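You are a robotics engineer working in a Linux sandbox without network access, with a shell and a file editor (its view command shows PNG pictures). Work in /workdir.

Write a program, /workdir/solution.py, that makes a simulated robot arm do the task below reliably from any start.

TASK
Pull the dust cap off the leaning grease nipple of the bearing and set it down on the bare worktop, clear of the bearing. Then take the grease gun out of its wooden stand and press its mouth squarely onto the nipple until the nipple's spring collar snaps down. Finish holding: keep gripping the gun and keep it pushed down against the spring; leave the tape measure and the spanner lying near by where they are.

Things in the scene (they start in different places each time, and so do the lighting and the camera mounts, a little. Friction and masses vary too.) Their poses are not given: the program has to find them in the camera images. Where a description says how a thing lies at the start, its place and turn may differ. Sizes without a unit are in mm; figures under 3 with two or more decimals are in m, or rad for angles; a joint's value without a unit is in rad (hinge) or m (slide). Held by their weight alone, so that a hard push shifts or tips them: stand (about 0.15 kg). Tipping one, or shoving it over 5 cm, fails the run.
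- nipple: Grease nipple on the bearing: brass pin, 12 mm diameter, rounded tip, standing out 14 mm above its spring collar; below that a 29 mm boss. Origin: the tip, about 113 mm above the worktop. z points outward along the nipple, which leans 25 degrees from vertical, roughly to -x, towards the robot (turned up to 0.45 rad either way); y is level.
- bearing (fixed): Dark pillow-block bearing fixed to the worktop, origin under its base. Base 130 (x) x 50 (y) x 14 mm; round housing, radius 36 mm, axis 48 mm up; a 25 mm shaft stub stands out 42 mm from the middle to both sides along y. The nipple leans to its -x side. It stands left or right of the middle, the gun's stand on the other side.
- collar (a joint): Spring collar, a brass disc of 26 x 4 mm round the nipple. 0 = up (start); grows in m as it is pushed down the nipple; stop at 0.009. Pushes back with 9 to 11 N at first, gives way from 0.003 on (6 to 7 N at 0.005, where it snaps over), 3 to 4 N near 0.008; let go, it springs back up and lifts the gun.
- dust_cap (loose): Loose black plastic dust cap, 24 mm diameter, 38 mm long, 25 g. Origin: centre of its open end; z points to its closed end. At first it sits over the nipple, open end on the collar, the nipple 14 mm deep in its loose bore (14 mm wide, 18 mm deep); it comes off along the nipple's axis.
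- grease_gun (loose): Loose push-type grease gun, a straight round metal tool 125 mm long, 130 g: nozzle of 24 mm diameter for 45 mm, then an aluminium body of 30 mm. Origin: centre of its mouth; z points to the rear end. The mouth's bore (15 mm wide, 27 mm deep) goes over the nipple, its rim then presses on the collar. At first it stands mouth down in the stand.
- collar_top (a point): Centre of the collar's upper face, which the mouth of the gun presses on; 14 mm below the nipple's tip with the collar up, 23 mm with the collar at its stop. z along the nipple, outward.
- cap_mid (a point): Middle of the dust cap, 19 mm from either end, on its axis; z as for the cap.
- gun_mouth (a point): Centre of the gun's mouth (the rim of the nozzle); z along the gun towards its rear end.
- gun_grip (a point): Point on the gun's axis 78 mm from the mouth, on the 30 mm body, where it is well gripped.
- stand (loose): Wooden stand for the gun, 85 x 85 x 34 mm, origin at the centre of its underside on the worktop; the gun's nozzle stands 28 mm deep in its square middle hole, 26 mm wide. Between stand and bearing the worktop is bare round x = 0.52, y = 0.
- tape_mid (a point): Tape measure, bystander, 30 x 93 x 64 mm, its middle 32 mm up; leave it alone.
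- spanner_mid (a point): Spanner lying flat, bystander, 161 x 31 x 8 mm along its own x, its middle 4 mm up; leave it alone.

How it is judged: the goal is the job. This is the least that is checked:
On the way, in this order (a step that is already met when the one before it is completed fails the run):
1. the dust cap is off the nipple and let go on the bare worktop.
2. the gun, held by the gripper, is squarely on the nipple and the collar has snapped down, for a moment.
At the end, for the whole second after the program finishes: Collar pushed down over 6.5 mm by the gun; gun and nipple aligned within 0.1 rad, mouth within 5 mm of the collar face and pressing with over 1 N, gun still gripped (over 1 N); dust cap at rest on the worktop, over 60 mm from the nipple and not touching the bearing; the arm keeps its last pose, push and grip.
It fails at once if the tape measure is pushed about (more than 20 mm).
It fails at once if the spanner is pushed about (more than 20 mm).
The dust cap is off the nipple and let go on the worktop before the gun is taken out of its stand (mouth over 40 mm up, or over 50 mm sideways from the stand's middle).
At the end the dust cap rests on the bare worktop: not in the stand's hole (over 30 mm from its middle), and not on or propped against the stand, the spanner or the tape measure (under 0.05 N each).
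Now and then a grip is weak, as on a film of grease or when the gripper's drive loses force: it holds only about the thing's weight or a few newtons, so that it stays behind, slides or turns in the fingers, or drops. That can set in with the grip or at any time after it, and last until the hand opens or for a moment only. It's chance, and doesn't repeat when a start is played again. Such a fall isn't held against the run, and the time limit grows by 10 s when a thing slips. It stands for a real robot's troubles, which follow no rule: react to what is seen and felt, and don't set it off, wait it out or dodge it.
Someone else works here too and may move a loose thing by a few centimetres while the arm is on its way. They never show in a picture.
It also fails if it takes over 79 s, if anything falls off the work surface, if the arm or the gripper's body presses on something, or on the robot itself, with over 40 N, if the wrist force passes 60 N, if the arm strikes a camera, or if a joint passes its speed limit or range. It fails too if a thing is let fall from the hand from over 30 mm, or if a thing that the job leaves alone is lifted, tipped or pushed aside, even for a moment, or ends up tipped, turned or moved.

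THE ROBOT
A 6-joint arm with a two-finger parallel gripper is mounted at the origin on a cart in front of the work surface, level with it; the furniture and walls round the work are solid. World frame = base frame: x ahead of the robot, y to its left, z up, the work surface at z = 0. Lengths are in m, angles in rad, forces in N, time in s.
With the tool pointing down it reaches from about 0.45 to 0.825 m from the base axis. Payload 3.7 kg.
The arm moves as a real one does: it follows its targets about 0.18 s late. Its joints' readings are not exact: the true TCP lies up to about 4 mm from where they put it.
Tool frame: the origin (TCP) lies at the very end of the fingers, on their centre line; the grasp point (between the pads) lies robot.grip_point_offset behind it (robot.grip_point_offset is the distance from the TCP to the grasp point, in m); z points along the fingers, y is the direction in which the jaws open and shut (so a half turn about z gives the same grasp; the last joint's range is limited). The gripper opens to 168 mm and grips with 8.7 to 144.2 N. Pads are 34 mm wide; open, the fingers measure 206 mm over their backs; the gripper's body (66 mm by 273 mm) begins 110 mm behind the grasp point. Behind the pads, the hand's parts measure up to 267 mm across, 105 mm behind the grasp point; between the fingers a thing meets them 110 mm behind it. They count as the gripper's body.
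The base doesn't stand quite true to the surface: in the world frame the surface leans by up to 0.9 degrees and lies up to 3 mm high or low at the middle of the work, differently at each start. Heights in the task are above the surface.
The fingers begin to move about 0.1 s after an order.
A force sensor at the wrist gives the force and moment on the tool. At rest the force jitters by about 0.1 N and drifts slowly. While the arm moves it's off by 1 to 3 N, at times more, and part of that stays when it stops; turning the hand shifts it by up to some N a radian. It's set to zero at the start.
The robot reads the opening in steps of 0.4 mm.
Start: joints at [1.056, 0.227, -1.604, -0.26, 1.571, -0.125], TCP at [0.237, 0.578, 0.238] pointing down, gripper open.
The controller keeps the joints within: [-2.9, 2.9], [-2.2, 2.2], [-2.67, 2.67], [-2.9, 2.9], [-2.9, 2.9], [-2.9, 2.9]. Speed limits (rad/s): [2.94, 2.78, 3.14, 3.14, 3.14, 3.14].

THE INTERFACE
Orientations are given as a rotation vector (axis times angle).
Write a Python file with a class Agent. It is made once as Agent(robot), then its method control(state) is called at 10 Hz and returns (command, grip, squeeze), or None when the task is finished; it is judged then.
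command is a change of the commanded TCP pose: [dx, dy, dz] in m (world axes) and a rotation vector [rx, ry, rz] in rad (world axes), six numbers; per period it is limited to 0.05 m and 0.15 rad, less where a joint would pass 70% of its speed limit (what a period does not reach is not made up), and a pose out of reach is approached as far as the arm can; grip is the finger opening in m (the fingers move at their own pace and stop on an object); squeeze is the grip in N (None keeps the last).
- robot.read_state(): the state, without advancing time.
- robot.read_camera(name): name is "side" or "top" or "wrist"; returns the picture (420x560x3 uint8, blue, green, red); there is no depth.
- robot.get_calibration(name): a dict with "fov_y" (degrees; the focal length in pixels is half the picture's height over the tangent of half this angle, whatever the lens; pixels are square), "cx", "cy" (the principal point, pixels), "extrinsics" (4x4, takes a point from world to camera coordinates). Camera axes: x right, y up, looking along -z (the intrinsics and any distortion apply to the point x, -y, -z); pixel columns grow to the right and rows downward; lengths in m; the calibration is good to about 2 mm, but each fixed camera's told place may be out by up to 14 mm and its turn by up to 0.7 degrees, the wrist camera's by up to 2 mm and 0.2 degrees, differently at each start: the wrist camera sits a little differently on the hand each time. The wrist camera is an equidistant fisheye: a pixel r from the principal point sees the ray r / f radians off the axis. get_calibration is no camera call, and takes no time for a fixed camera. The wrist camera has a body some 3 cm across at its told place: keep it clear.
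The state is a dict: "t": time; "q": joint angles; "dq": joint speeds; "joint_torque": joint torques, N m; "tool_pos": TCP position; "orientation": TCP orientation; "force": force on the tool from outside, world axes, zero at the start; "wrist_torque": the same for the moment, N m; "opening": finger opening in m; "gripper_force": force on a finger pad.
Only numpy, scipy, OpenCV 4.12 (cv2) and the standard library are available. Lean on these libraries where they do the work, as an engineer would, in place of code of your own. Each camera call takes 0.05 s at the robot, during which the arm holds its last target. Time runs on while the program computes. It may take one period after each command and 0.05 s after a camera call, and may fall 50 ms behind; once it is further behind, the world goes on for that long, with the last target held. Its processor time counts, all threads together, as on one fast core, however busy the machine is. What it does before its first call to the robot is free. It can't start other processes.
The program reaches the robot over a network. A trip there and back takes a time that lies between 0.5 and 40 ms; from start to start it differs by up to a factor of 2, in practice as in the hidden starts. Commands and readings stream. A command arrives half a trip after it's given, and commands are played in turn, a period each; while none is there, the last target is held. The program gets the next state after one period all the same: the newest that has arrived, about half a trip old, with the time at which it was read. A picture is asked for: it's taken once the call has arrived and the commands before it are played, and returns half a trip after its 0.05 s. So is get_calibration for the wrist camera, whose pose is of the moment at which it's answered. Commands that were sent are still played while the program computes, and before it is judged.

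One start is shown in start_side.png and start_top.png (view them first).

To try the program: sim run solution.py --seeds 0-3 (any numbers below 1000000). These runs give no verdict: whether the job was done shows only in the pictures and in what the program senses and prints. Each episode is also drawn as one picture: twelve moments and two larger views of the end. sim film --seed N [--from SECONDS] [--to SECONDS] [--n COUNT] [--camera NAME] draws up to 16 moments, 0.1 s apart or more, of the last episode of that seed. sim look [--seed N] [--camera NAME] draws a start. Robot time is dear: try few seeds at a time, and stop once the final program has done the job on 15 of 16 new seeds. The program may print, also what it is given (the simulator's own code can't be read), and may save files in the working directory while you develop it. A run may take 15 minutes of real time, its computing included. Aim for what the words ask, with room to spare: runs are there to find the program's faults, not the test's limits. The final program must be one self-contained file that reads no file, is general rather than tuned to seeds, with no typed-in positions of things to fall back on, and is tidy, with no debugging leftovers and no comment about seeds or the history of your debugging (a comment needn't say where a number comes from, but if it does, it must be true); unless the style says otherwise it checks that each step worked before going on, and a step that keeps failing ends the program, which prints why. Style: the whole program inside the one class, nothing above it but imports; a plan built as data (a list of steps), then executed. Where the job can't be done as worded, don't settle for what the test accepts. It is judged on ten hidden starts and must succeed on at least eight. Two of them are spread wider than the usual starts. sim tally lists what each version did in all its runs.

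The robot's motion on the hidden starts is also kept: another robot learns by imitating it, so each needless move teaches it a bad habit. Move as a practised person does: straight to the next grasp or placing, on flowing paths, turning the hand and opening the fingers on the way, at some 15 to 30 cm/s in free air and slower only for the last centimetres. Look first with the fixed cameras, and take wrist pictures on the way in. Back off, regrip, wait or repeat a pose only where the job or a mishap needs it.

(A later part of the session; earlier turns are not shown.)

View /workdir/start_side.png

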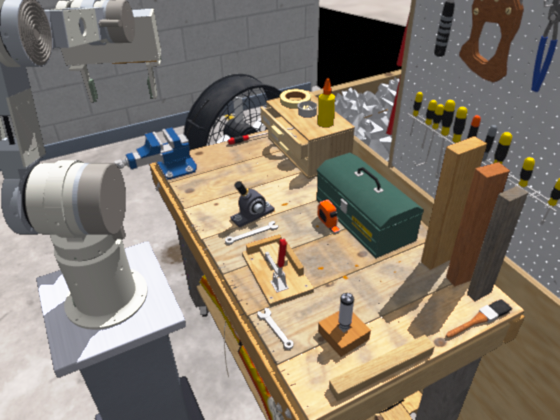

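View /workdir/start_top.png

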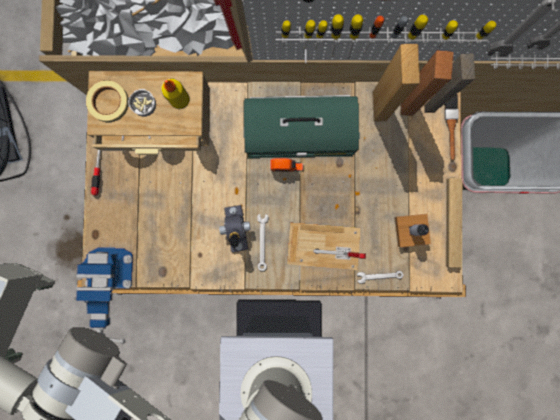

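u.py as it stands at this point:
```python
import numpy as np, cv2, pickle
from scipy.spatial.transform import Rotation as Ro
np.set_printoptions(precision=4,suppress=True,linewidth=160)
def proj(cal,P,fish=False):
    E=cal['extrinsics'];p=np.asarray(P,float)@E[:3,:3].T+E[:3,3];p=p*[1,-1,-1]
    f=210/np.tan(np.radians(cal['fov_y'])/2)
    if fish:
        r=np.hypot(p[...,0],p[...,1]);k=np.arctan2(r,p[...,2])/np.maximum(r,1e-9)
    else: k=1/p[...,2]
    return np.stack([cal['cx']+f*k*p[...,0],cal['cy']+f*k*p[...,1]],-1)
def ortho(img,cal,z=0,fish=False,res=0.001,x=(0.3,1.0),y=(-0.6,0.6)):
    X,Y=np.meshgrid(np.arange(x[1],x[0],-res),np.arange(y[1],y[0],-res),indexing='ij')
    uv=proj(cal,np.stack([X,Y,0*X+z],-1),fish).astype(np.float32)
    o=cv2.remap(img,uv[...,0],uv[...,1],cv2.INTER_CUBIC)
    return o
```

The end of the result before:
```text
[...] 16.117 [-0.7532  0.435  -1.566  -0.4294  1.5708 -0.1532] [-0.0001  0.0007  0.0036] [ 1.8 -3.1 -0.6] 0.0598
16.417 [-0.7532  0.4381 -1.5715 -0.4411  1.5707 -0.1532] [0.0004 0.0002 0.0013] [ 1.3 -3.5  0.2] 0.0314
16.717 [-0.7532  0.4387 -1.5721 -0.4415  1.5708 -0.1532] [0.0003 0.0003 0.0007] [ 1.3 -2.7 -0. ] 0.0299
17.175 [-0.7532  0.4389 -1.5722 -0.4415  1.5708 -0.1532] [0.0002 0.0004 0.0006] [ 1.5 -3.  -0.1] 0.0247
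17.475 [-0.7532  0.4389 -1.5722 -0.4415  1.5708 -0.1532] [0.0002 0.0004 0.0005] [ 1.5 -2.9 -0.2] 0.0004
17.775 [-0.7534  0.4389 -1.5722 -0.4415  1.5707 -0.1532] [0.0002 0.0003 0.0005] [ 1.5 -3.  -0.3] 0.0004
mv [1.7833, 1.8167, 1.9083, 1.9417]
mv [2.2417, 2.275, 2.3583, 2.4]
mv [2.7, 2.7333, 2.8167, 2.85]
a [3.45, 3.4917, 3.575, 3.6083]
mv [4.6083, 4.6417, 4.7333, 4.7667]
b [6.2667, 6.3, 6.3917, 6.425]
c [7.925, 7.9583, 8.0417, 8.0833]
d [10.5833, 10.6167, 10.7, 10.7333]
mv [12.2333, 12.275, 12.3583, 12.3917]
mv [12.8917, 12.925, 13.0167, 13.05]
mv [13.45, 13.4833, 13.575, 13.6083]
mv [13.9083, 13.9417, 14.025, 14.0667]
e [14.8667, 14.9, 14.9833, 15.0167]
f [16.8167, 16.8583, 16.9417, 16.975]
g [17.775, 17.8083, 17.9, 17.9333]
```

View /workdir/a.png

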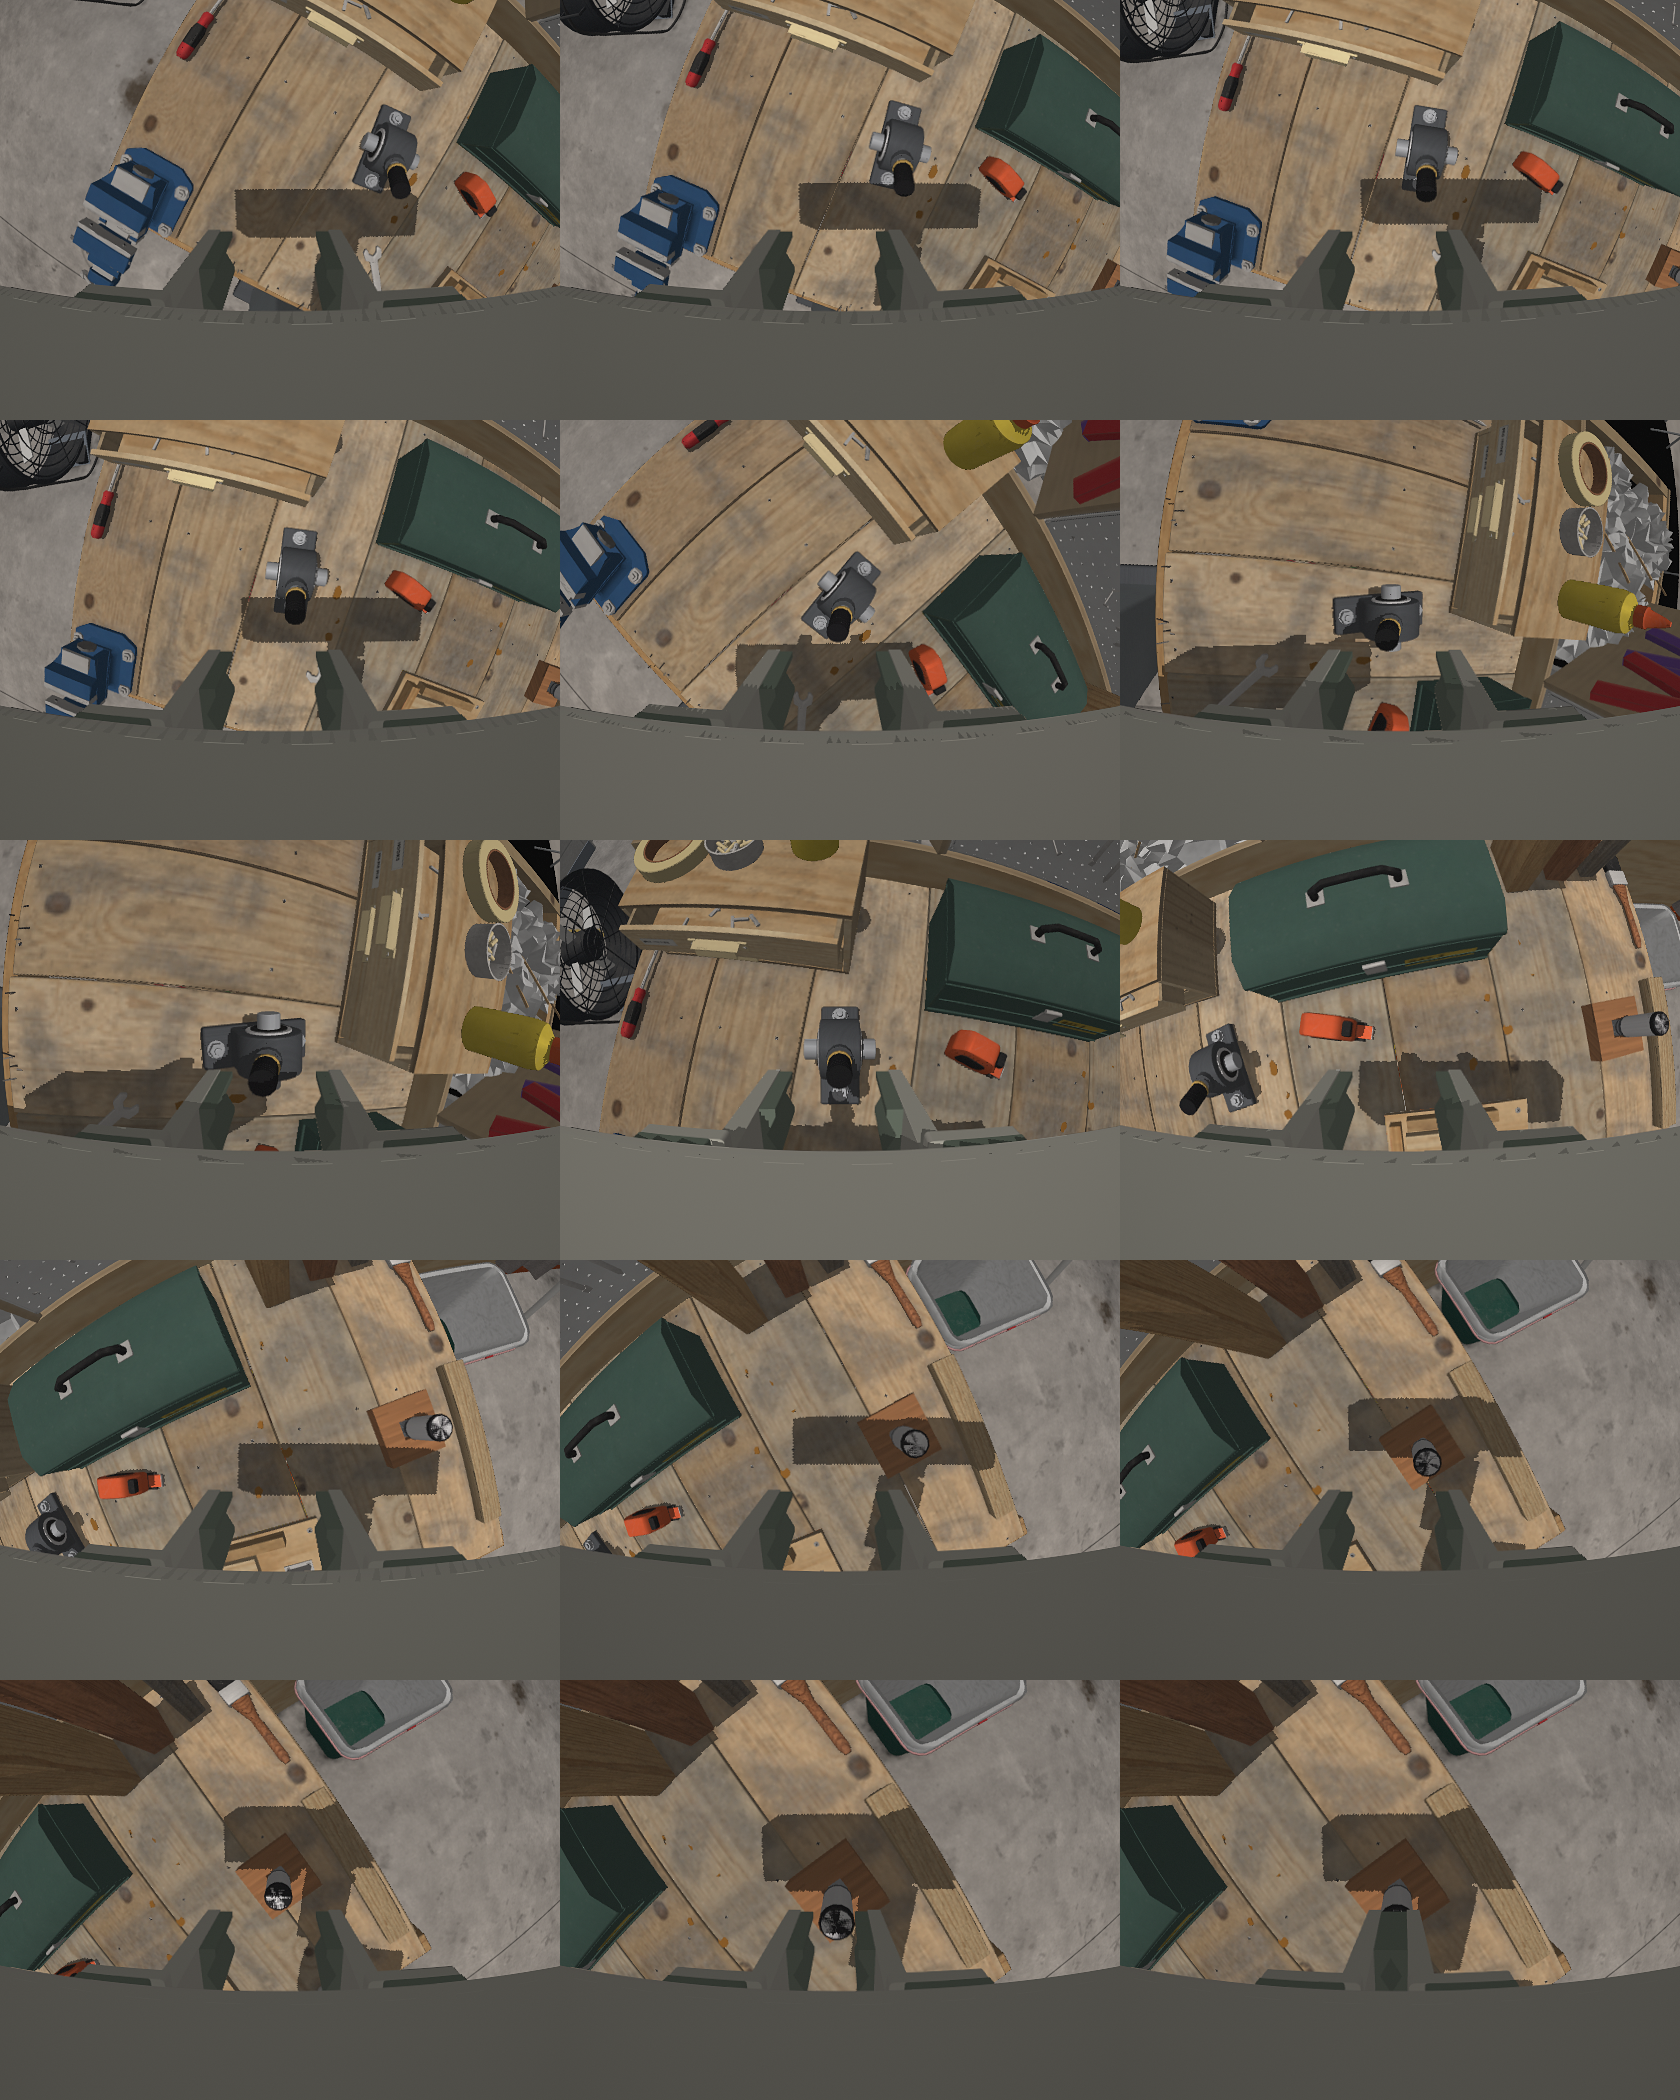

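```bash
cd /workdir; cat > kin.py <<'E'
from u import *
from scipy.optimize import least_squares
log,pics=pickle.load(open('d/p1.pkl','rb'))
Q=np.array([l[0]['q'] for l in log]);P=np.array([l[0]['tool_pos'] for l in log]);O=Ro.from_rotvec([l[0]['orientation'] for l in log])
def rz(a):return Ro.from_euler('z',a).as_matrix()
def ry(a):return Ro.from_euler('y',a).as_matrix()
def rx(a):return Ro.from_euler('x',a).as_matrix()
# orientation structure
for s5 in (1,-1):
 for s6 in (1,-1):
  M=[(rz(q[0])@ry(q[1]-q[2]+q[3])@rz(s5*q[4])@ry(s6*q[5])).T@R for q,R in zip(Q,O.as_matrix())]
  print(s5,s6,np.std(M,0).max(),np.mean(M,0).round(3).tolist())
E
python3 kin.py; python3 -c "
from u import *
log,pics=pickle.load(open('d/p1.pkl','rb'))
def z(i,c):return cv2.resize(pics[i]['im'][c[1]-65:c[1]+65,c[0]-65:c[0]+65],None,fx=4,fy=4,interpolation=cv2.INTER_CUBIC)
o=np.vstack([np.hstack([z(0,(390,150)),z(6,(255,210)),z(7,(280,215))]),np.hstack([z(8,(95,230)),z(9,(410,170)),z(13,(280,210))])])
cv2.imwrite('a.png',(255*(o/255)**0.7).astype('uint8'))
"
```

View /workdir/a.png

View /workdir/pics/film_2_0.png

```text
1 1 0.7974724376217818 [[0.276, -0.476, -0.0], [0.0, 0.0, -1.0], [0.476, 0.276, 0.0]]
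1 -1 3.461751100913335e-16 [[0.0, -1.0, -0.0], [0.0, 0.0, -1.0], [1.0, 0.0, 0.0]]
-1 1 0.05198744689958391 [[0.001, 0.999, -0.001], [0.014, 0.001, 0.998], [0.999, 0.001, -0.014]]
-1 -1 0.797148529668665 [[-0.276, 0.475, -0.001], [0.014, 0.001, 0.998], [0.477, 0.276, 0.014]]
```

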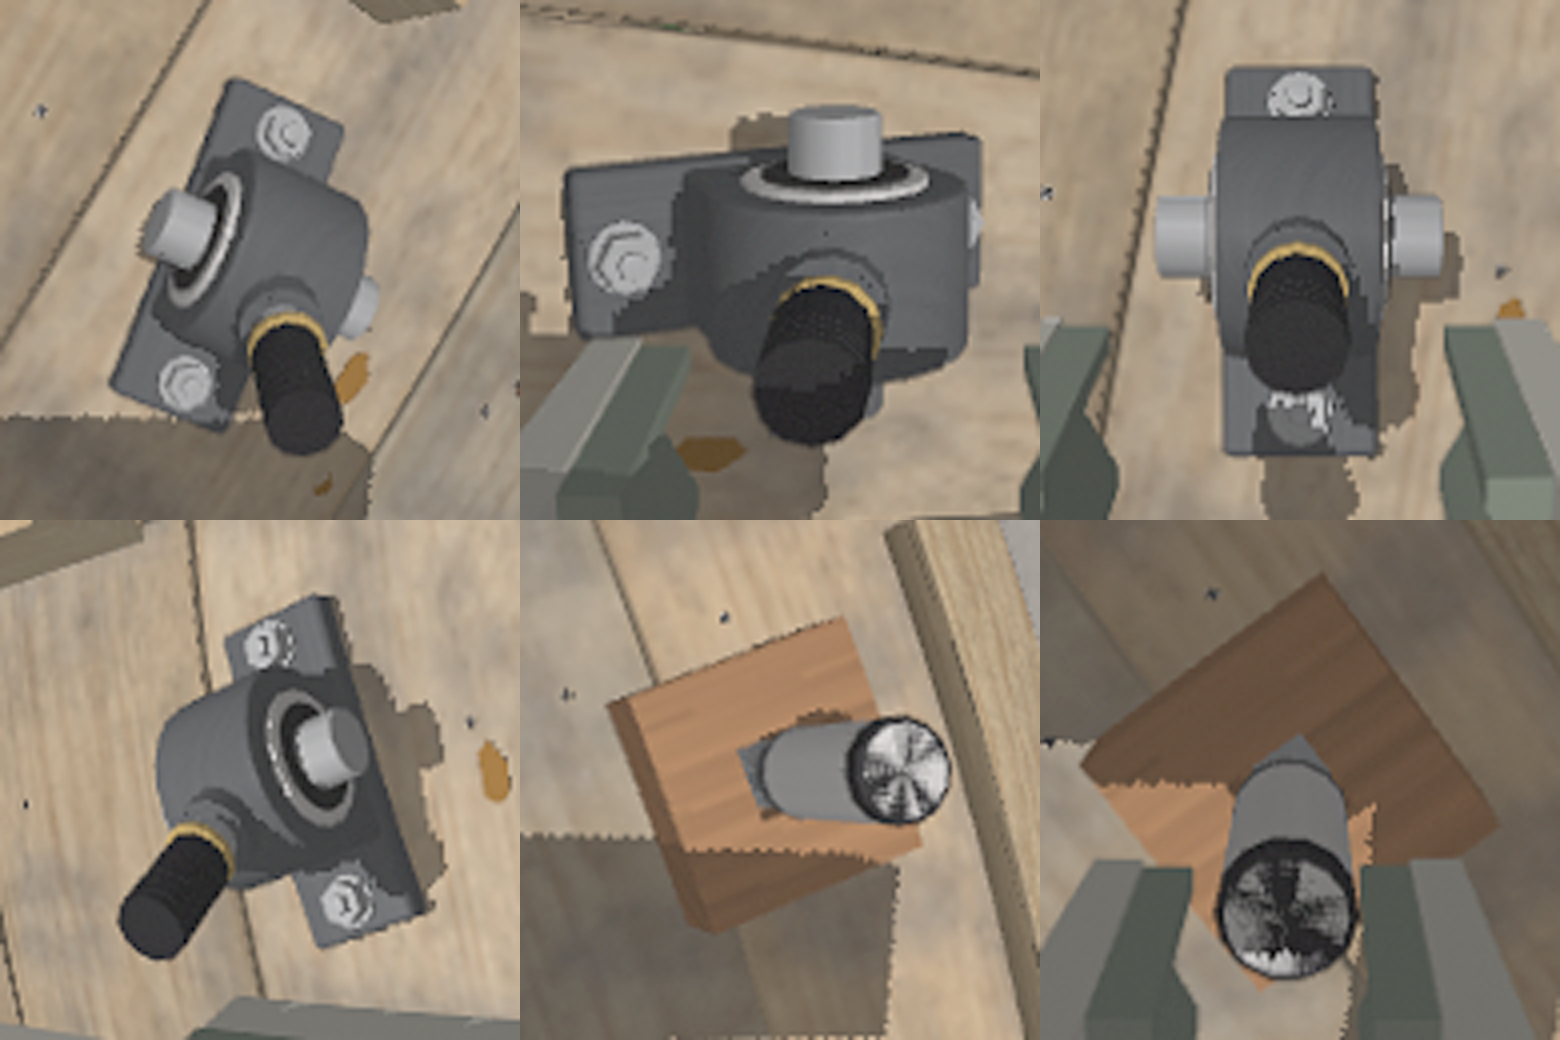

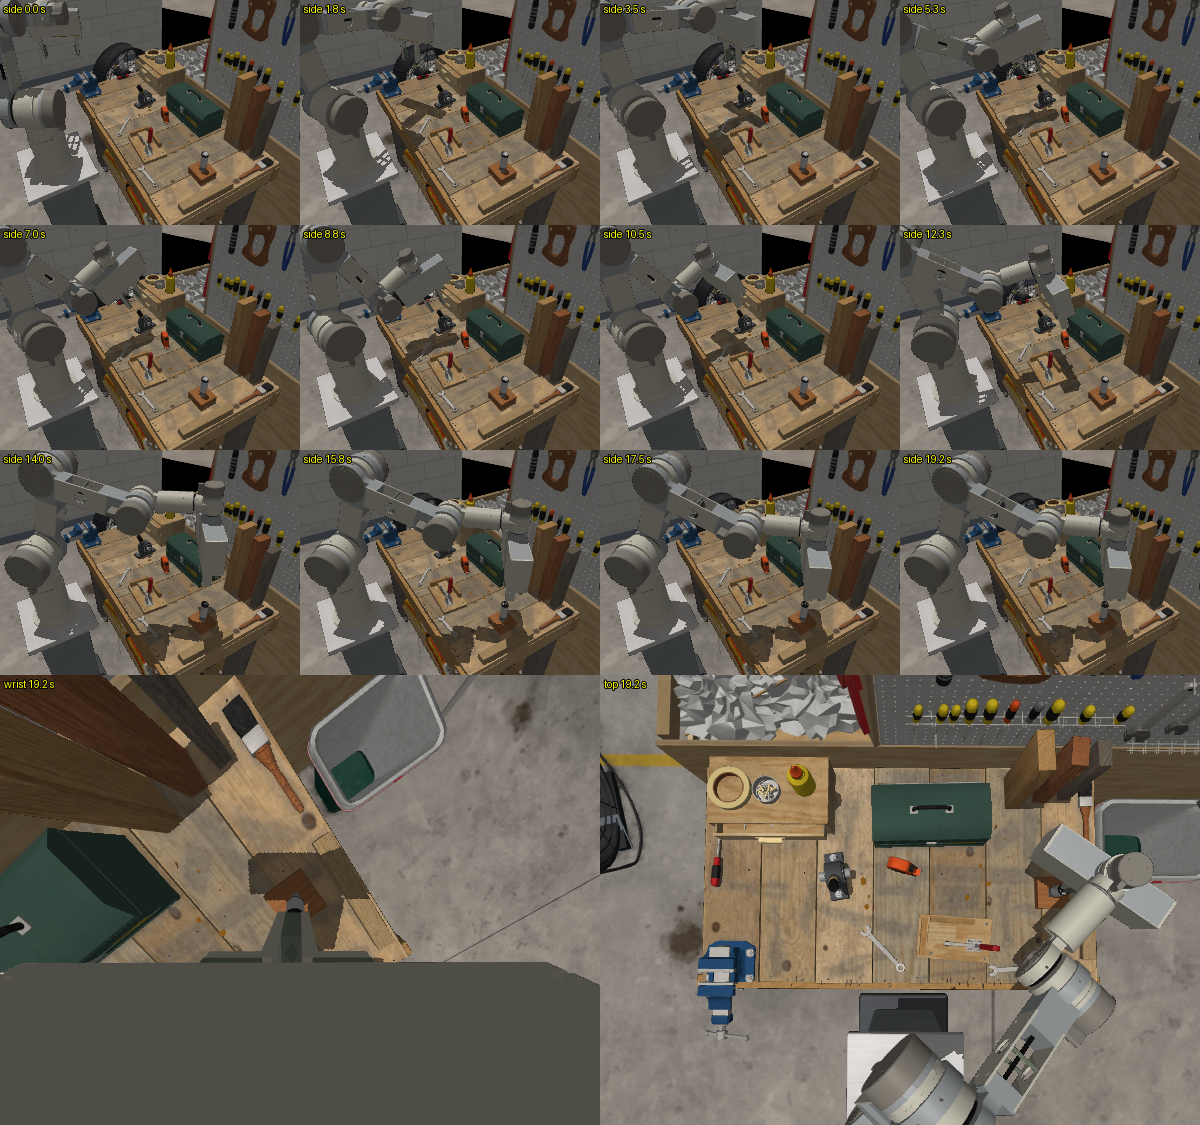

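```bash
cd /workdir; cat >> kin.py <<'E'
rows=[]
for q,R in zip(Q,O.as_matrix()):
    A=rz(q[0]);B=A@ry(q[1]);C=A@ry(q[1]-q[2]);D=A@ry(q[1]-q[2]+q[3])
    rows.append(np.stack([A[:,2],A[:,1],A[:,0],B[:,2],B[:,0],C[:,2],C[:,0],D[:,2],D[:,0],R[:,2]],1))
A=np.vstack(rows);x,res,rk,sv=np.linalg.lstsq(A,P.ravel(),rcond=None);print(x,res,sv)
for p in pics:
    out=[]
    for c,s in ((p['c0'],p['sts'][1]),(p['c1'],p['sts'][3])):
        T=np.eye(4);T[:3,:3]=Ro.from_rotvec(s['orientation']).as_matrix();T[:3,3]=s['tool_pos']
        X=np.linalg.inv(T)@np.linalg.inv(c['extrinsics']);out.append(np.r_[X[:3,3],X[:3,2]])
    print(p['tag'],*out)
E
python3 kin.py
```

```text
1 1 0.7974724376217818 [[0.276, -0.476, -0.0], [0.0, 0.0, -1.0], [0.476, 0.276, 0.0]]
1 -1 3.461751100913335e-16 [[0.0, -1.0, -0.0], [0.0, 0.0, -1.0], [1.0, 0.0, 0.0]]
-1 1 0.05198744689958391 [[0.001, 0.999, -0.001], [0.014, 0.001, 0.998], [0.999, 0.001, -0.014]]
-1 -1 0.797148529668665 [[-0.276, 0.475, -0.001], [0.014, 0.001, 0.998], [0.477, 0.276, 0.014]]
[ 0.3096  0.078  -0.      0.3346  0.      0.3257 -0.      0.2302 -0.      0.3134] [0.] [27.4634 24.5549 12.5301  5.2363  4.695   1.7715  1.7115  0.3736  0.2942  0.2444]
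mv [ 0.0895  0.0092 -0.22    0.2625 -0.0005 -0.9649] [ 0.0895  0.0092 -0.22    0.2625 -0.0005 -0.9649]
mv [ 0.0895  0.0092 -0.22    0.2625 -0.0005 -0.9649] [ 0.0892  0.008  -0.22    0.2624 -0.001  -0.965 ]
mv [ 0.0895  0.0092 -0.22    0.2625 -0.0005 -0.9649] [ 0.0895  0.0092 -0.22    0.2625 -0.0005 -0.9649]
a [ 0.0895  0.0092 -0.22    0.2625 -0.0005 -0.9649] [ 0.0895  0.0092 -0.22    0.2625 -0.0005 -0.9649]
mv [ 0.0895  0.0092 -0.22    0.2625 -0.0005 -0.9649] [ 0.0895  0.0092 -0.22    0.2625 -0.0005 -0.9649]
b [ 0.0895  0.0092 -0.22    0.2625 -0.0005 -0.9649] [ 0.0895  0.0092 -0.22    0.2625 -0.0005 -0.9649]
c [ 0.0895  0.0092 -0.22    0.2625 -0.0005 -0.9649] [ 0.0895  0.0092 -0.22    0.2625 -0.0006 -0.9649]
d [ 0.0895  0.0092 -0.22    0.2625 -0.0005 -0.9649] [ 0.0895  0.0092 -0.22    0.2625 -0.0005 -0.9649]
mv [ 0.0895  0.0092 -0.22    0.2625 -0.0005 -0.9649] [ 0.0895  0.0092 -0.22    0.2625 -0.0005 -0.9649]
mv [ 0.0895  0.0092 -0.22    0.2625 -0.0005 -0.9649] [ 0.0895  0.0092 -0.22    0.2625 -0.0005 -0.9649]
mv [ 0.0895  0.0092 -0.22    0.2625 -0.0005 -0.9649] [ 0.0895  0.0092 -0.22    0.2625 -0.0005 -0.9649]
mv [ 0.0895  0.0092 -0.22    0.2625 -0.0005 -0.9649] [ 0.089   0.0085 -0.2202  0.2619 -0.0006 -0.9651]
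e [ 0.0895  0.0092 -0.22    0.2625 -0.0005 -0.9649] [ 0.0895  0.0092 -0.22    0.2625 -0.0005 -0.9649]
f [ 0.0895  0.0092 -0.22    0.2625 -0.0005 -0.9649] [ 0.0895  0.0092 -0.22    0.2625 -0.0005 -0.9649]
g [ 0.0895  0.0092 -0.22    0.2625 -0.0005 -0.9649] [ 0.0895  0.0092 -0.22    0.2625 -0.0005 -0.9649]
```

```bash
cd /workdir; cat > per.py <<'E'
from u import *
from scipy.optimize import least_squares
import time
def pose(p=(0,0,0),rv=(0,0,0)):
    T=np.eye(4);T[:3,:3]=Ro.from_rotvec(rv).as_matrix();T[:3,3]=p;return T
def ap(T,P): return P@T[:3,:3].T+T[:3,3]
def cyl(r,z0,z1,T=np.eye(4),n=28):
    a=np.linspace(0,2*np.pi,n,endpoint=False)
    return ap(T,np.array([(r*np.cos(t),r*np.sin(t),z) for z in (z0,z1) for t in a]))
def box(x,y,z): return np.array([(a,b,c) for a in x for b in y for c in z],float)
def mkview(im,cal,fish,E=None):
    v=dict(E=np.diag([1,-1,-1,1.])@(cal['extrinsics'] if E is None else E),f=210/np.tan(np.radians(cal['fov_y'])/2),c=np.array([cal['cx'],cal['cy']]),fish=fish,im=im)
    b,g,r=cv2.split(cv2.GaussianBlur(im.astype('f4'),(0,0),0.6));s=b+g+r+30
    v['grey']=(b-r)/s/0.12; v['brass']=(g-b)/s/0.15; v['dark']=-np.sqrt(s/200)/0.3; v['red']=(r-g)/s/0.07
    return v
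def pj(v,C):
    r=np.hypot(C[:,0],C[:,1])+1e-12
    k=np.arctan2(r,C[:,2])/r if v['fish'] else 1/C[:,2]
    return v['c']+v['f']*k[:,None]*C[:,:2]
def outline(v,layers,T,step=3):
    M=v['E']@T;out=[];hulls=[]
    for feat,parts in layers:
        own=[]
        for P in parts:
            C=ap(M,P);uv=C[:,:2]/C[:,2:]*v['f'];h=cv2.convexHull(uv.astype('f4'),returnPoints=False)[:,0]
            a=uv[h];e=np.roll(a,-1,0)-a;L=np.linalg.norm(e,axis=1);n=np.c_[e[:,1],-e[:,0]]/L[:,None]
            hulls.append((n,(n*a).sum(1)));own.append((len(hulls)-1,P[h],L))
        if feat is None: continue
        for k,H,L in own:
            cum=np.r_[0,np.cumsum(L)];s=np.arange(step/2,cum[-1],step);i=np.searchsorted(cum,s)-1
            d=np.roll(H,-1,0)[i]-H[i];X=H[i]+d*((s-cum[i])/L[i])[:,None]
            C=ap(M,X);uv=C[:,:2]/C[:,2:]*v['f'];ok=np.ones(len(X),bool)
            for j,(n,o) in enumerate(hulls):
                if j!=k: ok&=(uv@n.T-o).max(1)>2
            px=pj(v,C);t=pj(v,ap(M,X+d*.01))-px;t/=np.linalg.norm(t,axis=1)[:,None]
            if ok.any(): out.append((feat,X[ok],px[ok],np.c_[t[:,1],-t[:,0]][ok]))
    return out
def edges(v,layers,T,reach):
    res=[];s=np.arange(-reach-1,reach+1.01,.5)
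    for feat,X,px,n in outline(v,layers,T):
        g=(px[:,None]+n[:,None]*s[None,:,None]).astype('f4')
        pr=cv2.remap(v[feat],g[...,0],g[...,1],cv2.INTER_LINEAR,borderMode=cv2.BORDER_REPLICATE)
        dr=pr[:,:-3]-pr[:,3:];sc=(s[:-3]+s[3:])/2
        k=np.clip((dr*np.exp(-.5*(sc/reach)**2)).argmax(1),1,len(sc)-2);i=np.arange(len(k))
        a,b,c=dr[i,k-1],dr[i,k],dr[i,k+1]
        off=sc[k]+.5*np.clip(.5*(a-c)/np.minimum(a-2*b+c,-1e-6),-1,1)
        res.append((X,px+n*off[:,None],n,b))
    return [np.concatenate(x) for x in zip(*res)]
def moved(T,x):
    U=T.copy();U[:3,:3]=cv2.Rodrigues(x[3:6])[0]@T[:3,:3];U[:3,3]+=x[:3];return U
def fit(v,layers,T,sig,reaches=(10,6,3,2)):
    x=np.zeros(7);sig=np.r_[sig,.3]
    for reach in reaches:
        X,q,n,b=edges(v,layers,moved(T,x*sig),reach);ok=b>.2;X,q,n=X[ok],q[ok],n[ok]
        def f(x):
            r=((pj(v,ap(v['E']@moved(T,x*sig),X))-q)*n).sum(1)+x[6]*sig[6]
            k=reach/4
            return np.r_[np.sign(r)*np.sqrt(np.log1p((r/k)**2))*k/.6,x]
        o=least_squares(f,x,method='lm',max_nfev=40,xtol=1e-3,ftol=1e-3);x=o.x
    U=moved(T,x*sig);r=((pj(v,ap(v['E']@U,X))-q)*n).sum(1)+x[6]*sig[6]
    return U,(np.abs(r)<1).sum()/len(b),x[6]*sig[6],np.sqrt(np.diag(np.linalg.inv(o.jac.T@o.jac)))*sig
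def draw(v,layers,T,S=4,W=70):
    ol=outline(v,layers,T);c=np.concatenate([o[2] for o in ol]).mean(0).round()
    o=cv2.resize(cv2.getRectSubPix(v['im'],(2*W+1,2*W+1),tuple(c)),None,fx=S,fy=S,interpolation=cv2.INTER_CUBIC)
    o=(255*(o/255)**.7).astype('uint8')
    for f,X,px,n in ol:
        for p in px: cv2.circle(o,tuple(((p-c+W+.5)*S-.5).round().astype(int)),1,(0,255,0),-1)
    return o
N=pose((0,0,.048),(0,-np.radians(25),0));Y=pose((0,0,.048),(np.pi/2,0,0))
def bearing(hw=.02,ct=.058):
    return [('dark',[cyl(.012,ct,ct+.038,N)]),('brass',[cyl(.013,ct-.004,ct,N)]),('grey',[box((-.065,.065),(-.025,.025),(0,.014)),cyl(.036,-hw,hw,Y),cyl(.0125,-.042,.042,Y),cyl(.0145,.03,.045,N)])]
stand=[('grey',[cyl(.015,.051,.131)]),('red',[box((-.0425,.0425),(-.0425,.0425),(0,.034))])]
if __name__=='__main__':
    log,pics=pickle.load(open('d/p1.pkl','rb'));ims=[]
    for i,p in enumerate(pics):
        E0,E1=p['c0']['extrinsics'],p['c1']['extrinsics']
        for w in ((0,.3,.7,1) if p['tag']=='mv' else (0.5,)):
            D=E1@np.linalg.inv(E0);E=pose(D[:3,3]*w,Ro.from_matrix(D[:3,:3]).as_rotvec()*w)@E0
            v=mkview(p['im'],p['c0'],True,E);t=time.time()
            m,T=(bearing(),pose((.585,.195,0),(0,0,.17))) if i<9 else (stand,pose((.54,-.4,0)))
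            U,q,b,sd=fit(v,m,T,np.array([.02,.02,.01,.01,.01,.2]),(14,10,6,3,2))
            print(i,p['tag'],w,U[:3,3]*1000,Ro.from_matrix(U[:3,:3]).as_rotvec(),'collar' ,ap(U@N,np.array([0,0,.058]))*1000,round(q,2),round(b,2),sd[:3]*1000,round(time.time()-t,3))
        if i in(0,3,4,5,6,7,8,9,10,11,12,13):ims.append(draw(v,m,U,3))
    cv2.imwrite('a.png',np.vstack([np.hstack(ims[i*4:i*4+4]) for i in range(3)]))
E
OMP_NUM_THREADS=1 python3 per.py
```

View /workdir/a.png

```text
0 mv 0 [571.7309 198.061   -1.8337] [ 0.0027 -0.0039  0.1959] collar [547.321  192.9765  98.6283] 0.89 -0.4 [0.3343 0.7712 2.3343] 0.02
0 mv 0.3 [575.5262 189.3781  -0.7931] [ 0.0027 -0.0045  0.1803] collar [550.987  184.6763  99.6561] 0.89 -0.39 [0.3251 0.7737 2.3293] 0.024
0 mv 0.7 [580.1949 177.5223   0.3717] [ 0.003  -0.0051  0.159 ] collar [555.5046 173.3039 100.8053] 0.9 -0.38 [0.3145 0.7799 2.3331] 0.022
0 mv 1 [583.3465 168.5272   1.579 ] [ 0.0027 -0.0056  0.1428] collar [558.545  164.7253 102.0018] 0.89 -0.39 [0.3081 0.7849 2.336 ] 0.023
1 mv 0 [571.3234 196.1091  -1.8665] [ 0.0083 -0.0062  0.1885] collar [546.7059 190.6322  98.5242] 0.92 -0.23 [0.2252 0.4967 2.4351] 0.018
1 mv 0.3 [574.342  190.3657  -1.5075] [ 0.0082 -0.0061  0.1774] collar [549.6766 185.1684  98.8864] 0.92 -0.23 [0.2238 0.496  2.4313] 0.018
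1 mv 0.7 [578.1694 182.5734  -1.0338] [ 0.0081 -0.0059  0.1624] collar [553.4525 177.7457  99.3658] 0.92 -0.23 [0.2223 0.497  2.4301] 0.018
1 mv 1 [580.884  176.6571  -0.652 ] [ 0.008  -0.0058  0.1513] collar [556.1306 172.1167  99.752 ] 0.92 -0.23 [0.2217 0.4973 2.4322] 0.02
2 mv 0 [572.2572 194.3049   0.1431] [ 0.012  -0.006   0.1803] collar [547.654  188.6537 100.5277] 0.93 -0.24 [0.2561 0.3055 2.6621] 0.017
2 mv 0.3 [573.785  191.5041   0.2138] [ 0.012  -0.0057  0.1748] collar [549.1847 185.9948 100.607 ] 0.93 -0.24 [0.259  0.3061 2.6638] 0.018
2 mv 0.7 [575.7605 187.7388   0.2616] [ 0.0119 -0.0052  0.1674] collar [551.1715 182.4242 100.6681] 0.93 -0.24 [0.2593 0.306  2.6601] 0.018
2 mv 1 [577.2097 184.8909   0.2051] [ 0.0118 -0.005   0.1619] collar [552.6174 179.7171 100.6181] 0.93 -0.24 [0.2574 0.304  2.6469] 0.018
3 a 0.5 [573.6672 191.3763  -0.3232] [ 0.0138 -0.0041  0.1735] collar [549.2361 185.7315 100.1038] 0.96 -0.16 [0.273  0.2448 2.6799] 0.019
4 mv 0 [572.2668 188.8673  -3.4307] [0.013  0.0055 0.1363] collar [548.6263 184.2756  97.2389] 0.9 -0.06 [0.2535 0.4671 2.3604] 0.017
4 mv 0.3 [574.1759 189.0436  -4.1154] [ 0.0066 -0.0023  0.1691] collar [549.8391 184.2351  96.378 ] 0.91 -0.08 [0.276  0.4706 2.3351] 0.018
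4 mv 0.7 [576.6032 189.1293  -5.0462] [-0.0016 -0.0123  0.213 ] collar [551.4    183.9766  95.2163] 0.9 -0.12 [0.3112 0.4806 2.3319] 0.018
4 mv 1 [578.3572 189.0937  -5.6186] [-0.0075 -0.0197  0.2451] collar [552.5254 183.6467  94.4683] 0.91 -0.16 [0.3437 0.4854 2.3192] 0.018
5 b 0.5 [579.1168 189.3329  -5.1077] [ 0.0076 -0.0015  0.1754] collar [554.8961 184.285   95.402 ] 0.9 -0.17 [0.8943 0.4413 2.1815] 0.018
6 c 0.5 [578.6815 189.143   -3.309 ] [ 0.0059 -0.0005  0.1774] collar [554.5609 184.2217  97.231 ] 0.83 -0.08 [0.6467 0.4157 1.6365] 0.02
7 d 0.5 [574.415  190.5831  -1.1963] [ 0.0066 -0.0019  0.1747] collar [550.1454 185.6497  99.3073] 0.96 -0.29 [0.3132 0.1914 1.8034] 0.019
8 mv 0 [569.6895 207.3245  -2.9993] [ 0.0126 -0.0137  0.1824] collar [544.3365 201.4909  97.1881] 0.91 -0.21 [0.2165 1.4496 2.114 ] 0.025
8 mv 0.3 [572.2089 198.2242  -2.6346] [ 0.0134 -0.0082  0.1692] collar [547.344  192.685   97.6917] 0.9 -0.19 [0.221  1.4582 2.1257] 0.019
8 mv 0.7 [575.2153 186.1386  -2.4286] [ 0.014  -0.0009  0.1524] collar [551.003  181.012   98.0792] 0.92 -0.15 [0.2277 1.4797 2.1515] 0.02
8 mv 1 [577.2038 177.0641  -2.4319] [0.0141 0.0046 0.14  ] collar [553.4876 172.2627  98.21  ] 0.92 -0.12 [0.233  1.4965 2.1733] 0.02
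9 mv 0 [ 536.9592 -385.1482   -4.7308] [0.0005 0.0007 0.0425] collar [ 512.5432 -386.2382   95.8525] 0.95 -0.14 [0.3157 0.9371 2.8403] 0.014
9 mv 0.3 [ 533.7523 -394.1658   -4.3424] [0.0019 0.007  0.0304] collar [ 509.9623 -395.0956   96.3924] 0.95 -0.14 [0.3427 0.9295 2.8387] 0.014
9 mv 0.7 [ 529.116  -406.1613   -3.8122] [0.0039 0.0155 0.0142] collar [ 506.1701 -406.8869   97.1199] 0.95 -0.15 [0.3803 0.9216 2.8442] 0.013
9 mv 1 [ 525.3616 -415.1255   -3.4774] [0.0055 0.0219 0.0023] collar [ 503.0549 -415.729    97.5987] 0.95 -0.15 [0.408  0.914  2.8452] 0.014
10 mv 0 [ 533.6893 -388.5886   -5.888 ] [0.0102 0.0051 0.0393] collar [ 509.7334 -390.5663   94.7923] 0.98 0.02 [0.4786 0.3425 3.185 ] 0.014
10 mv 0.3 [ 531.8786 -395.4786   -5.9324] [0.0115 0.0103 0.0298] collar [ 508.43   -397.3537   94.8693] 0.98 0.03 [0.4988 0.3355 3.1897] 0.016
10 mv 0.7 [ 529.2592 -404.652    -5.9045] [0.0134 0.0169 0.0173] collar [ 506.4692 -406.4153   95.0501] 0.98 0.03 [0.5247 0.3254 3.187 ] 0.014
10 mv 1 [ 527.1192 -411.5234   -6.0242] [0.0149 0.0219 0.0081] collar [ 504.8201 -413.2154   95.0411] 0.98 0.04 [0.5448 0.3182 3.1879] 0.015
11 mv 0 [ 532.8668 -390.24     -3.3456] [0.0185 0.0076 0.0339] collar [ 509.1621 -392.9205   97.3779] 0.98 -0.06 [0.5174 0.2358 3.0285] 0.014
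11 mv 0.3 [ 531.8895 -394.3014   -3.5713] [0.0195 0.0109 0.0282] collar [ 508.5084 -396.9427   97.2289] 0.98 -0.06 [0.527  0.2397 3.027 ] 0.014
11 mv 0.7 [ 530.4959 -399.7179   -3.8782] [0.0208 0.0153 0.0205] collar [ 507.5482 -402.3003   97.0231] 0.98 -0.06 [0.5388 0.2449 3.0215] 0.015
11 mv 1 [ 529.3777 -403.7658   -4.2135] [0.0218 0.0184 0.0149] collar [ 506.7438 -406.3158   96.7594] 0.98 -0.06 [0.5495 0.2493 3.026 ] 0.015
12 e 0.5 [ 531.7111 -394.2923   -3.0811] [0.0215 0.0097 0.0307] collar [ 508.2213 -397.1976   97.6865] 0.97 -0.05 [0.5742 0.4762 3.1723] 0.013
13 f 0.5 [ 531.8997 -394.8794   -3.2695] [0.0205 0.0081 0.0276] collar [ 508.2446 -397.6113   97.4643] 0.87 -0.1 [0.4803 0.4022 2.3852] 0.015
14 g 0.5 [ 531.5231 -394.6186   -4.7556] [ 0.0123 -0.0013  0.0288] collar [ 506.904  -396.5652   95.7653] 0.7 0.1 [0.4931 0.4097 2.446 ] 0.016
```

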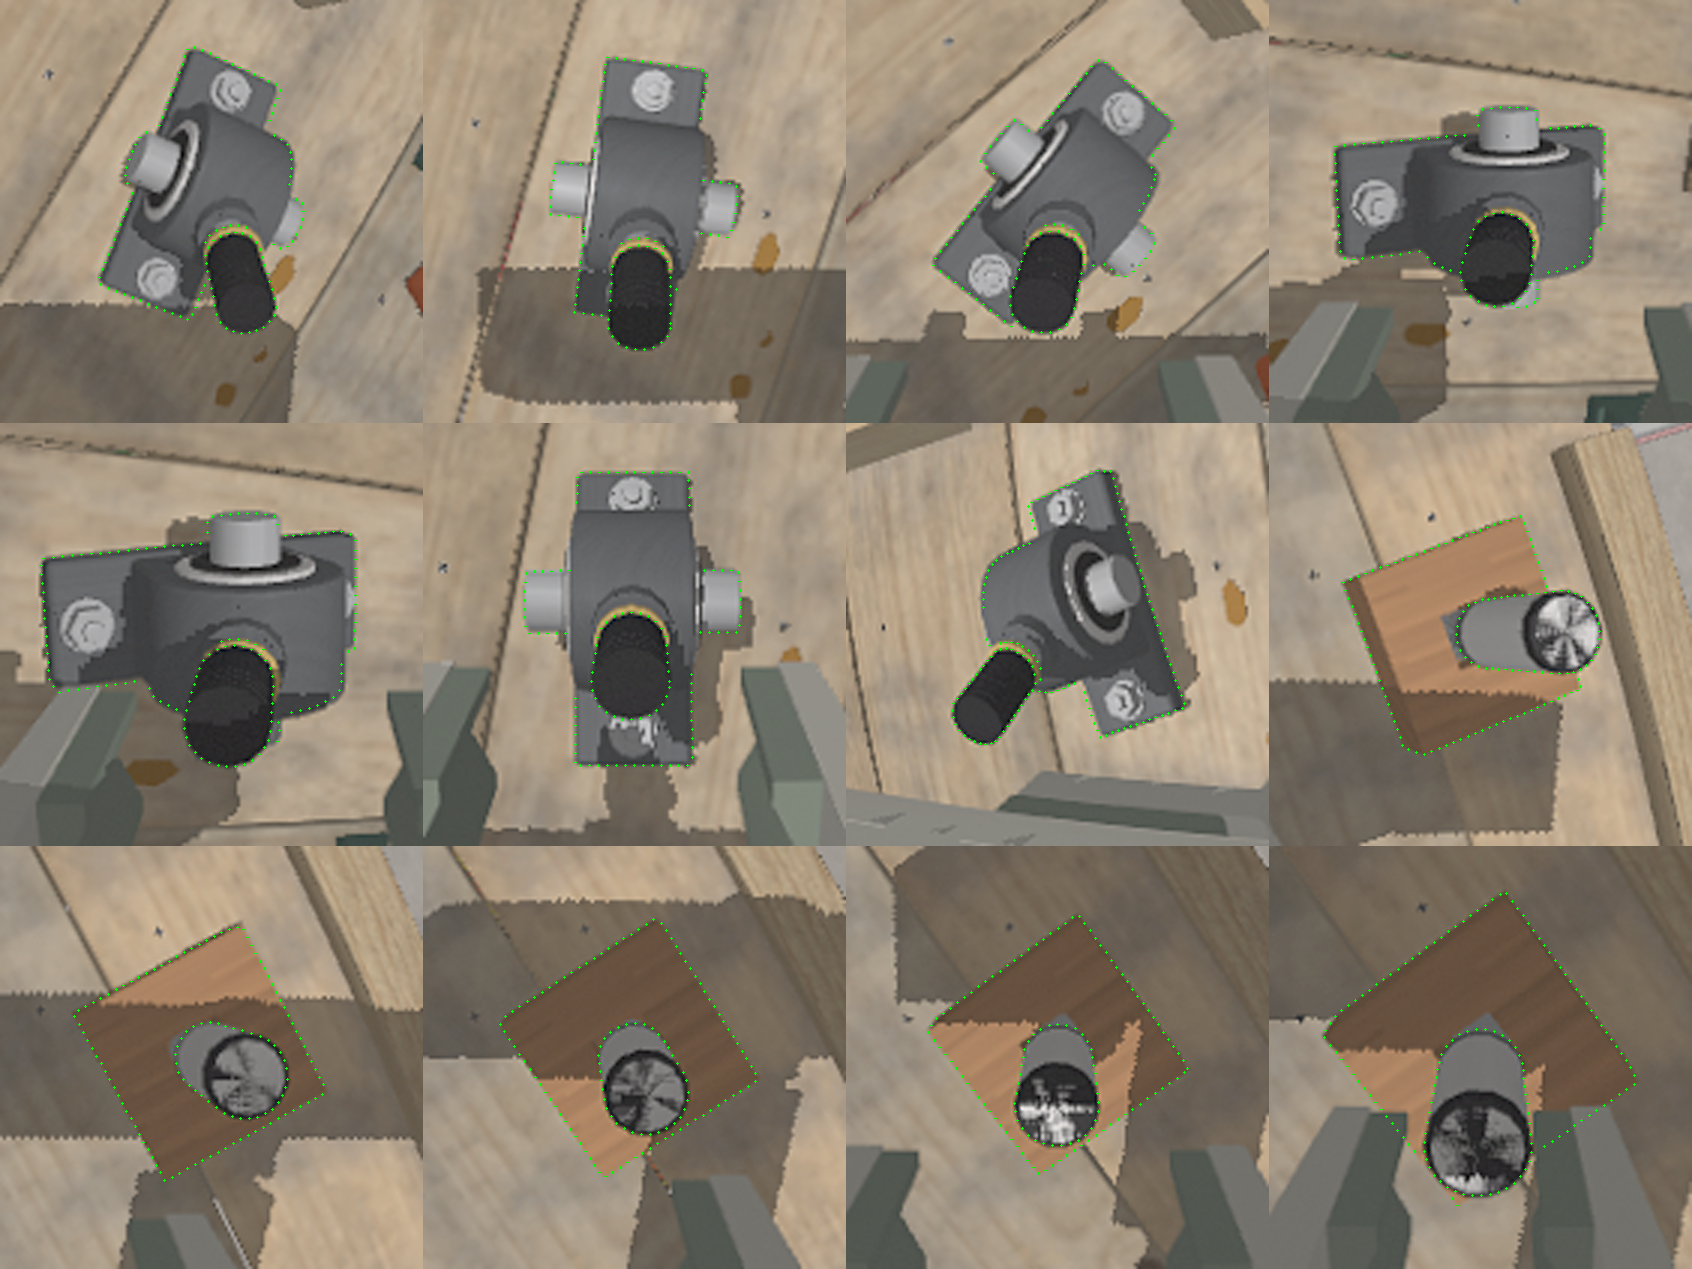

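```bash
cd /workdir; cat > ba.py <<'E'
from per import *
log,pics=pickle.load(open('d/p1.pkl','rb'))
V=[]
for i,p in enumerate(pics):
    a,b,c,e=p['sts'];E0,E1=p['c0']['extrinsics'],p['c1']['extrinsics'];w=(c['t']-.05-b['t'])/(e['t']-b['t'])
    D=E1@np.linalg.inv(E0);E=pose(D[:3,3]*w,Ro.from_matrix(D[:3,:3]).as_rotvec()*w)@E0
    V.append(mkview(p['im'],p['c0'],True,E))
def model(d):
    return [('dark',[cyl(.012+d[0],.058,.096+d[1],N)]),('brass',[cyl(.013+d[2],.054+d[3],.058,N)]),('grey',[box((-.065-d[4],.065+d[4]),(-.025-d[5],.025+d[5]),(0,.014+d[6])),cyl(.036+d[7],-.02-d[8],.02+d[8],Y),cyl(.0125+d[9],-.042-d[10],.042+d[10],Y),cyl(.0145,.03,.045,N)])]
def smodel(d): return [('grey',[cyl(.015+d[0],.051+d[1],.131+d[2])]),('red',[box((-.0425-d[3],.0425+d[3]),(-.0425-d[3],.0425+d[3]),(0,.034+d[4]))])]
def ba(V,model,nd,T0):
    Q=[]
    for v in V:
        U,*_=fit(v,model(np.zeros(nd)),T0,np.array([.02,.02,.01,.01,.01,.2]),(14,10,6,3,2))
        X,q,n,b=edges(v,model(np.zeros(nd)),U,2);ok=b>.3
        # weights of each sample on the model vertices
        P0=np.concatenate([p for l in model(np.zeros(nd)) for p in l[1]]);X=X[ok]
        J=[(np.concatenate([p for l in model(np.eye(nd)[k]*1e-3) for p in l[1]])-P0)*1e3 for k in range(nd)]
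        Js=np.zeros((len(X),3,nd));idx=np.cumsum([0]+[len(p) for l in model(np.zeros(nd)) for p in l[1]])
        for m,x in enumerate(X):
            best=(9,)
            for s,e in zip(idx,idx[1:]):
                A=P0[s:e]-x;d=np.linalg.norm(A,axis=1)+1e-9;c=(A@A.T)/d[:,None]/d;i,j=np.unravel_index(c.argmin(),c.shape)
                if c[i,j]<best[0]:best=(c[i,j],s+i,s+j,d[j]/(d[i]+d[j]))
            _,i,j,w=best
            for k in range(nd):Js[m,:,k]=J[k][i]*w+J[k][j]*(1-w)
        Q.append((X,q[ok],n[ok],Js))
    def f(x):
        T=moved(U,x[:6]);H=moved(np.eye(4),x[6:12]);d=x[12:12+nd];e=x[12+nd:].reshape(-1,6);o=[]
        for v,(X,q,n,Js),ee in zip(V,Q,e):
            r=((pj(v,ap(moved(np.eye(4),ee)@H@v['E']@T,X+Js@d))-q)*n).sum(1);o.append(np.sign(r)*np.sqrt(np.log1p((r/.5)**2)))
        return np.r_[np.concatenate(o),x[6:9]/.0012,x[9:12]/.002,d/.0006,(e/[3e-4,3e-4,3e-4,5e-4,5e-4,5e-4]).ravel()]
    o=least_squares(f,np.zeros(12+nd+6*len(V)),x_scale=1e-3);x=o.x;sd=np.sqrt(np.diag(np.linalg.inv(o.jac.T@o.jac)))
    T=moved(U,x[:6]);print(T[:3,3]*1e3,Ro.from_matrix(T[:3,:3]).as_rotvec(),ap(T@N,np.array([0,0,.058]))*1e3);print('HE',x[6:12]*1e3,sd[6:12]*1e3);print('d',x[12:12+nd]*1e3,'\n ',sd[12:12+nd]*1e3);print(x[12+nd:].reshape(-1,6)*1e3)
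ba(V[:9],model,11,pose((.585,.195,0),(0,0,.17)))
ba(V[9:14],smodel,5,pose((.54,-.4,0)))
E
python3 ba.py
```

```text
[575.1912 192.4162   3.8704] [ 0.01   -0.0081  0.1708] [550.3111 187.1813 104.2093]
HE [ 1.4149  0.2263 -1.0077 -3.0089 -1.5476 -4.8963] [0.4159 0.5156 0.6754 1.0116 0.8983 1.0695]
d [-0.4234 -1.0521 -0.3975 -1.2334 -1.3221 -1.1331 -1.8625 -0.655   1.0102 -0.3995 -0.6821] 
  [0.0525 0.2751 0.1587 0.327  0.1138 0.08   0.3337 0.1791 0.1622 0.0932 0.0989]
[[ 0.6936 -0.0514 -0.1028 -0.0166  1.0278  0.1828]
 [-0.4518  0.0166  0.0482  0.0007 -0.51   -0.1087]
 [-0.1673  0.0453 -0.2007  0.1057 -0.3198 -0.034 ]
 [ 0.1147 -0.0602 -0.1946  0.159  -0.0584 -0.0307]
 [-0.2481  0.1843  0.0703 -0.3946 -0.2965  0.0686]
 [-0.1374 -0.1863  0.1883  0.1768 -0.0705 -0.068 ]
 [ 0.0721 -0.1255  0.1993  0.0996  0.0561 -0.1618]
 [ 0.4547 -0.0727 -0.1121 -0.1239  0.6213  0.0293]
 [-0.2423  0.2639  0.0394 -0.1947 -0.5467 -0.1835]]
[ 533.6565 -394.558    -3.7159] [0.0142 0.0041 0.026 ] [ 509.5842 -396.6195   96.9349]
HE [ 1.5214  0.2798  0.8183 -1.7897 -0.9666 -3.4814] [1.1125 1.1339 1.1771 1.7906 1.6926 1.663 ]
d [-0.2092 -0.9957 -1.0358 -0.1889  1.1823] 
  [0.0701 0.5459 0.4636 0.1182 0.4659]
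[[-0.244  -0.3198  0.3222  0.3814 -0.2548 -0.1706]
 [ 0.5918 -0.2392 -0.0467  0.1588  0.747   0.0422]
 [-0.3876  0.2239 -0.0017 -0.3449 -0.4975 -0.0177]
 [-0.0242  0.2221 -0.0663 -0.3012 -0.0913 -0.0615]
 [ 0.1589  0.1304 -0.1574 -0.006   0.0362 -0.0101]]
```

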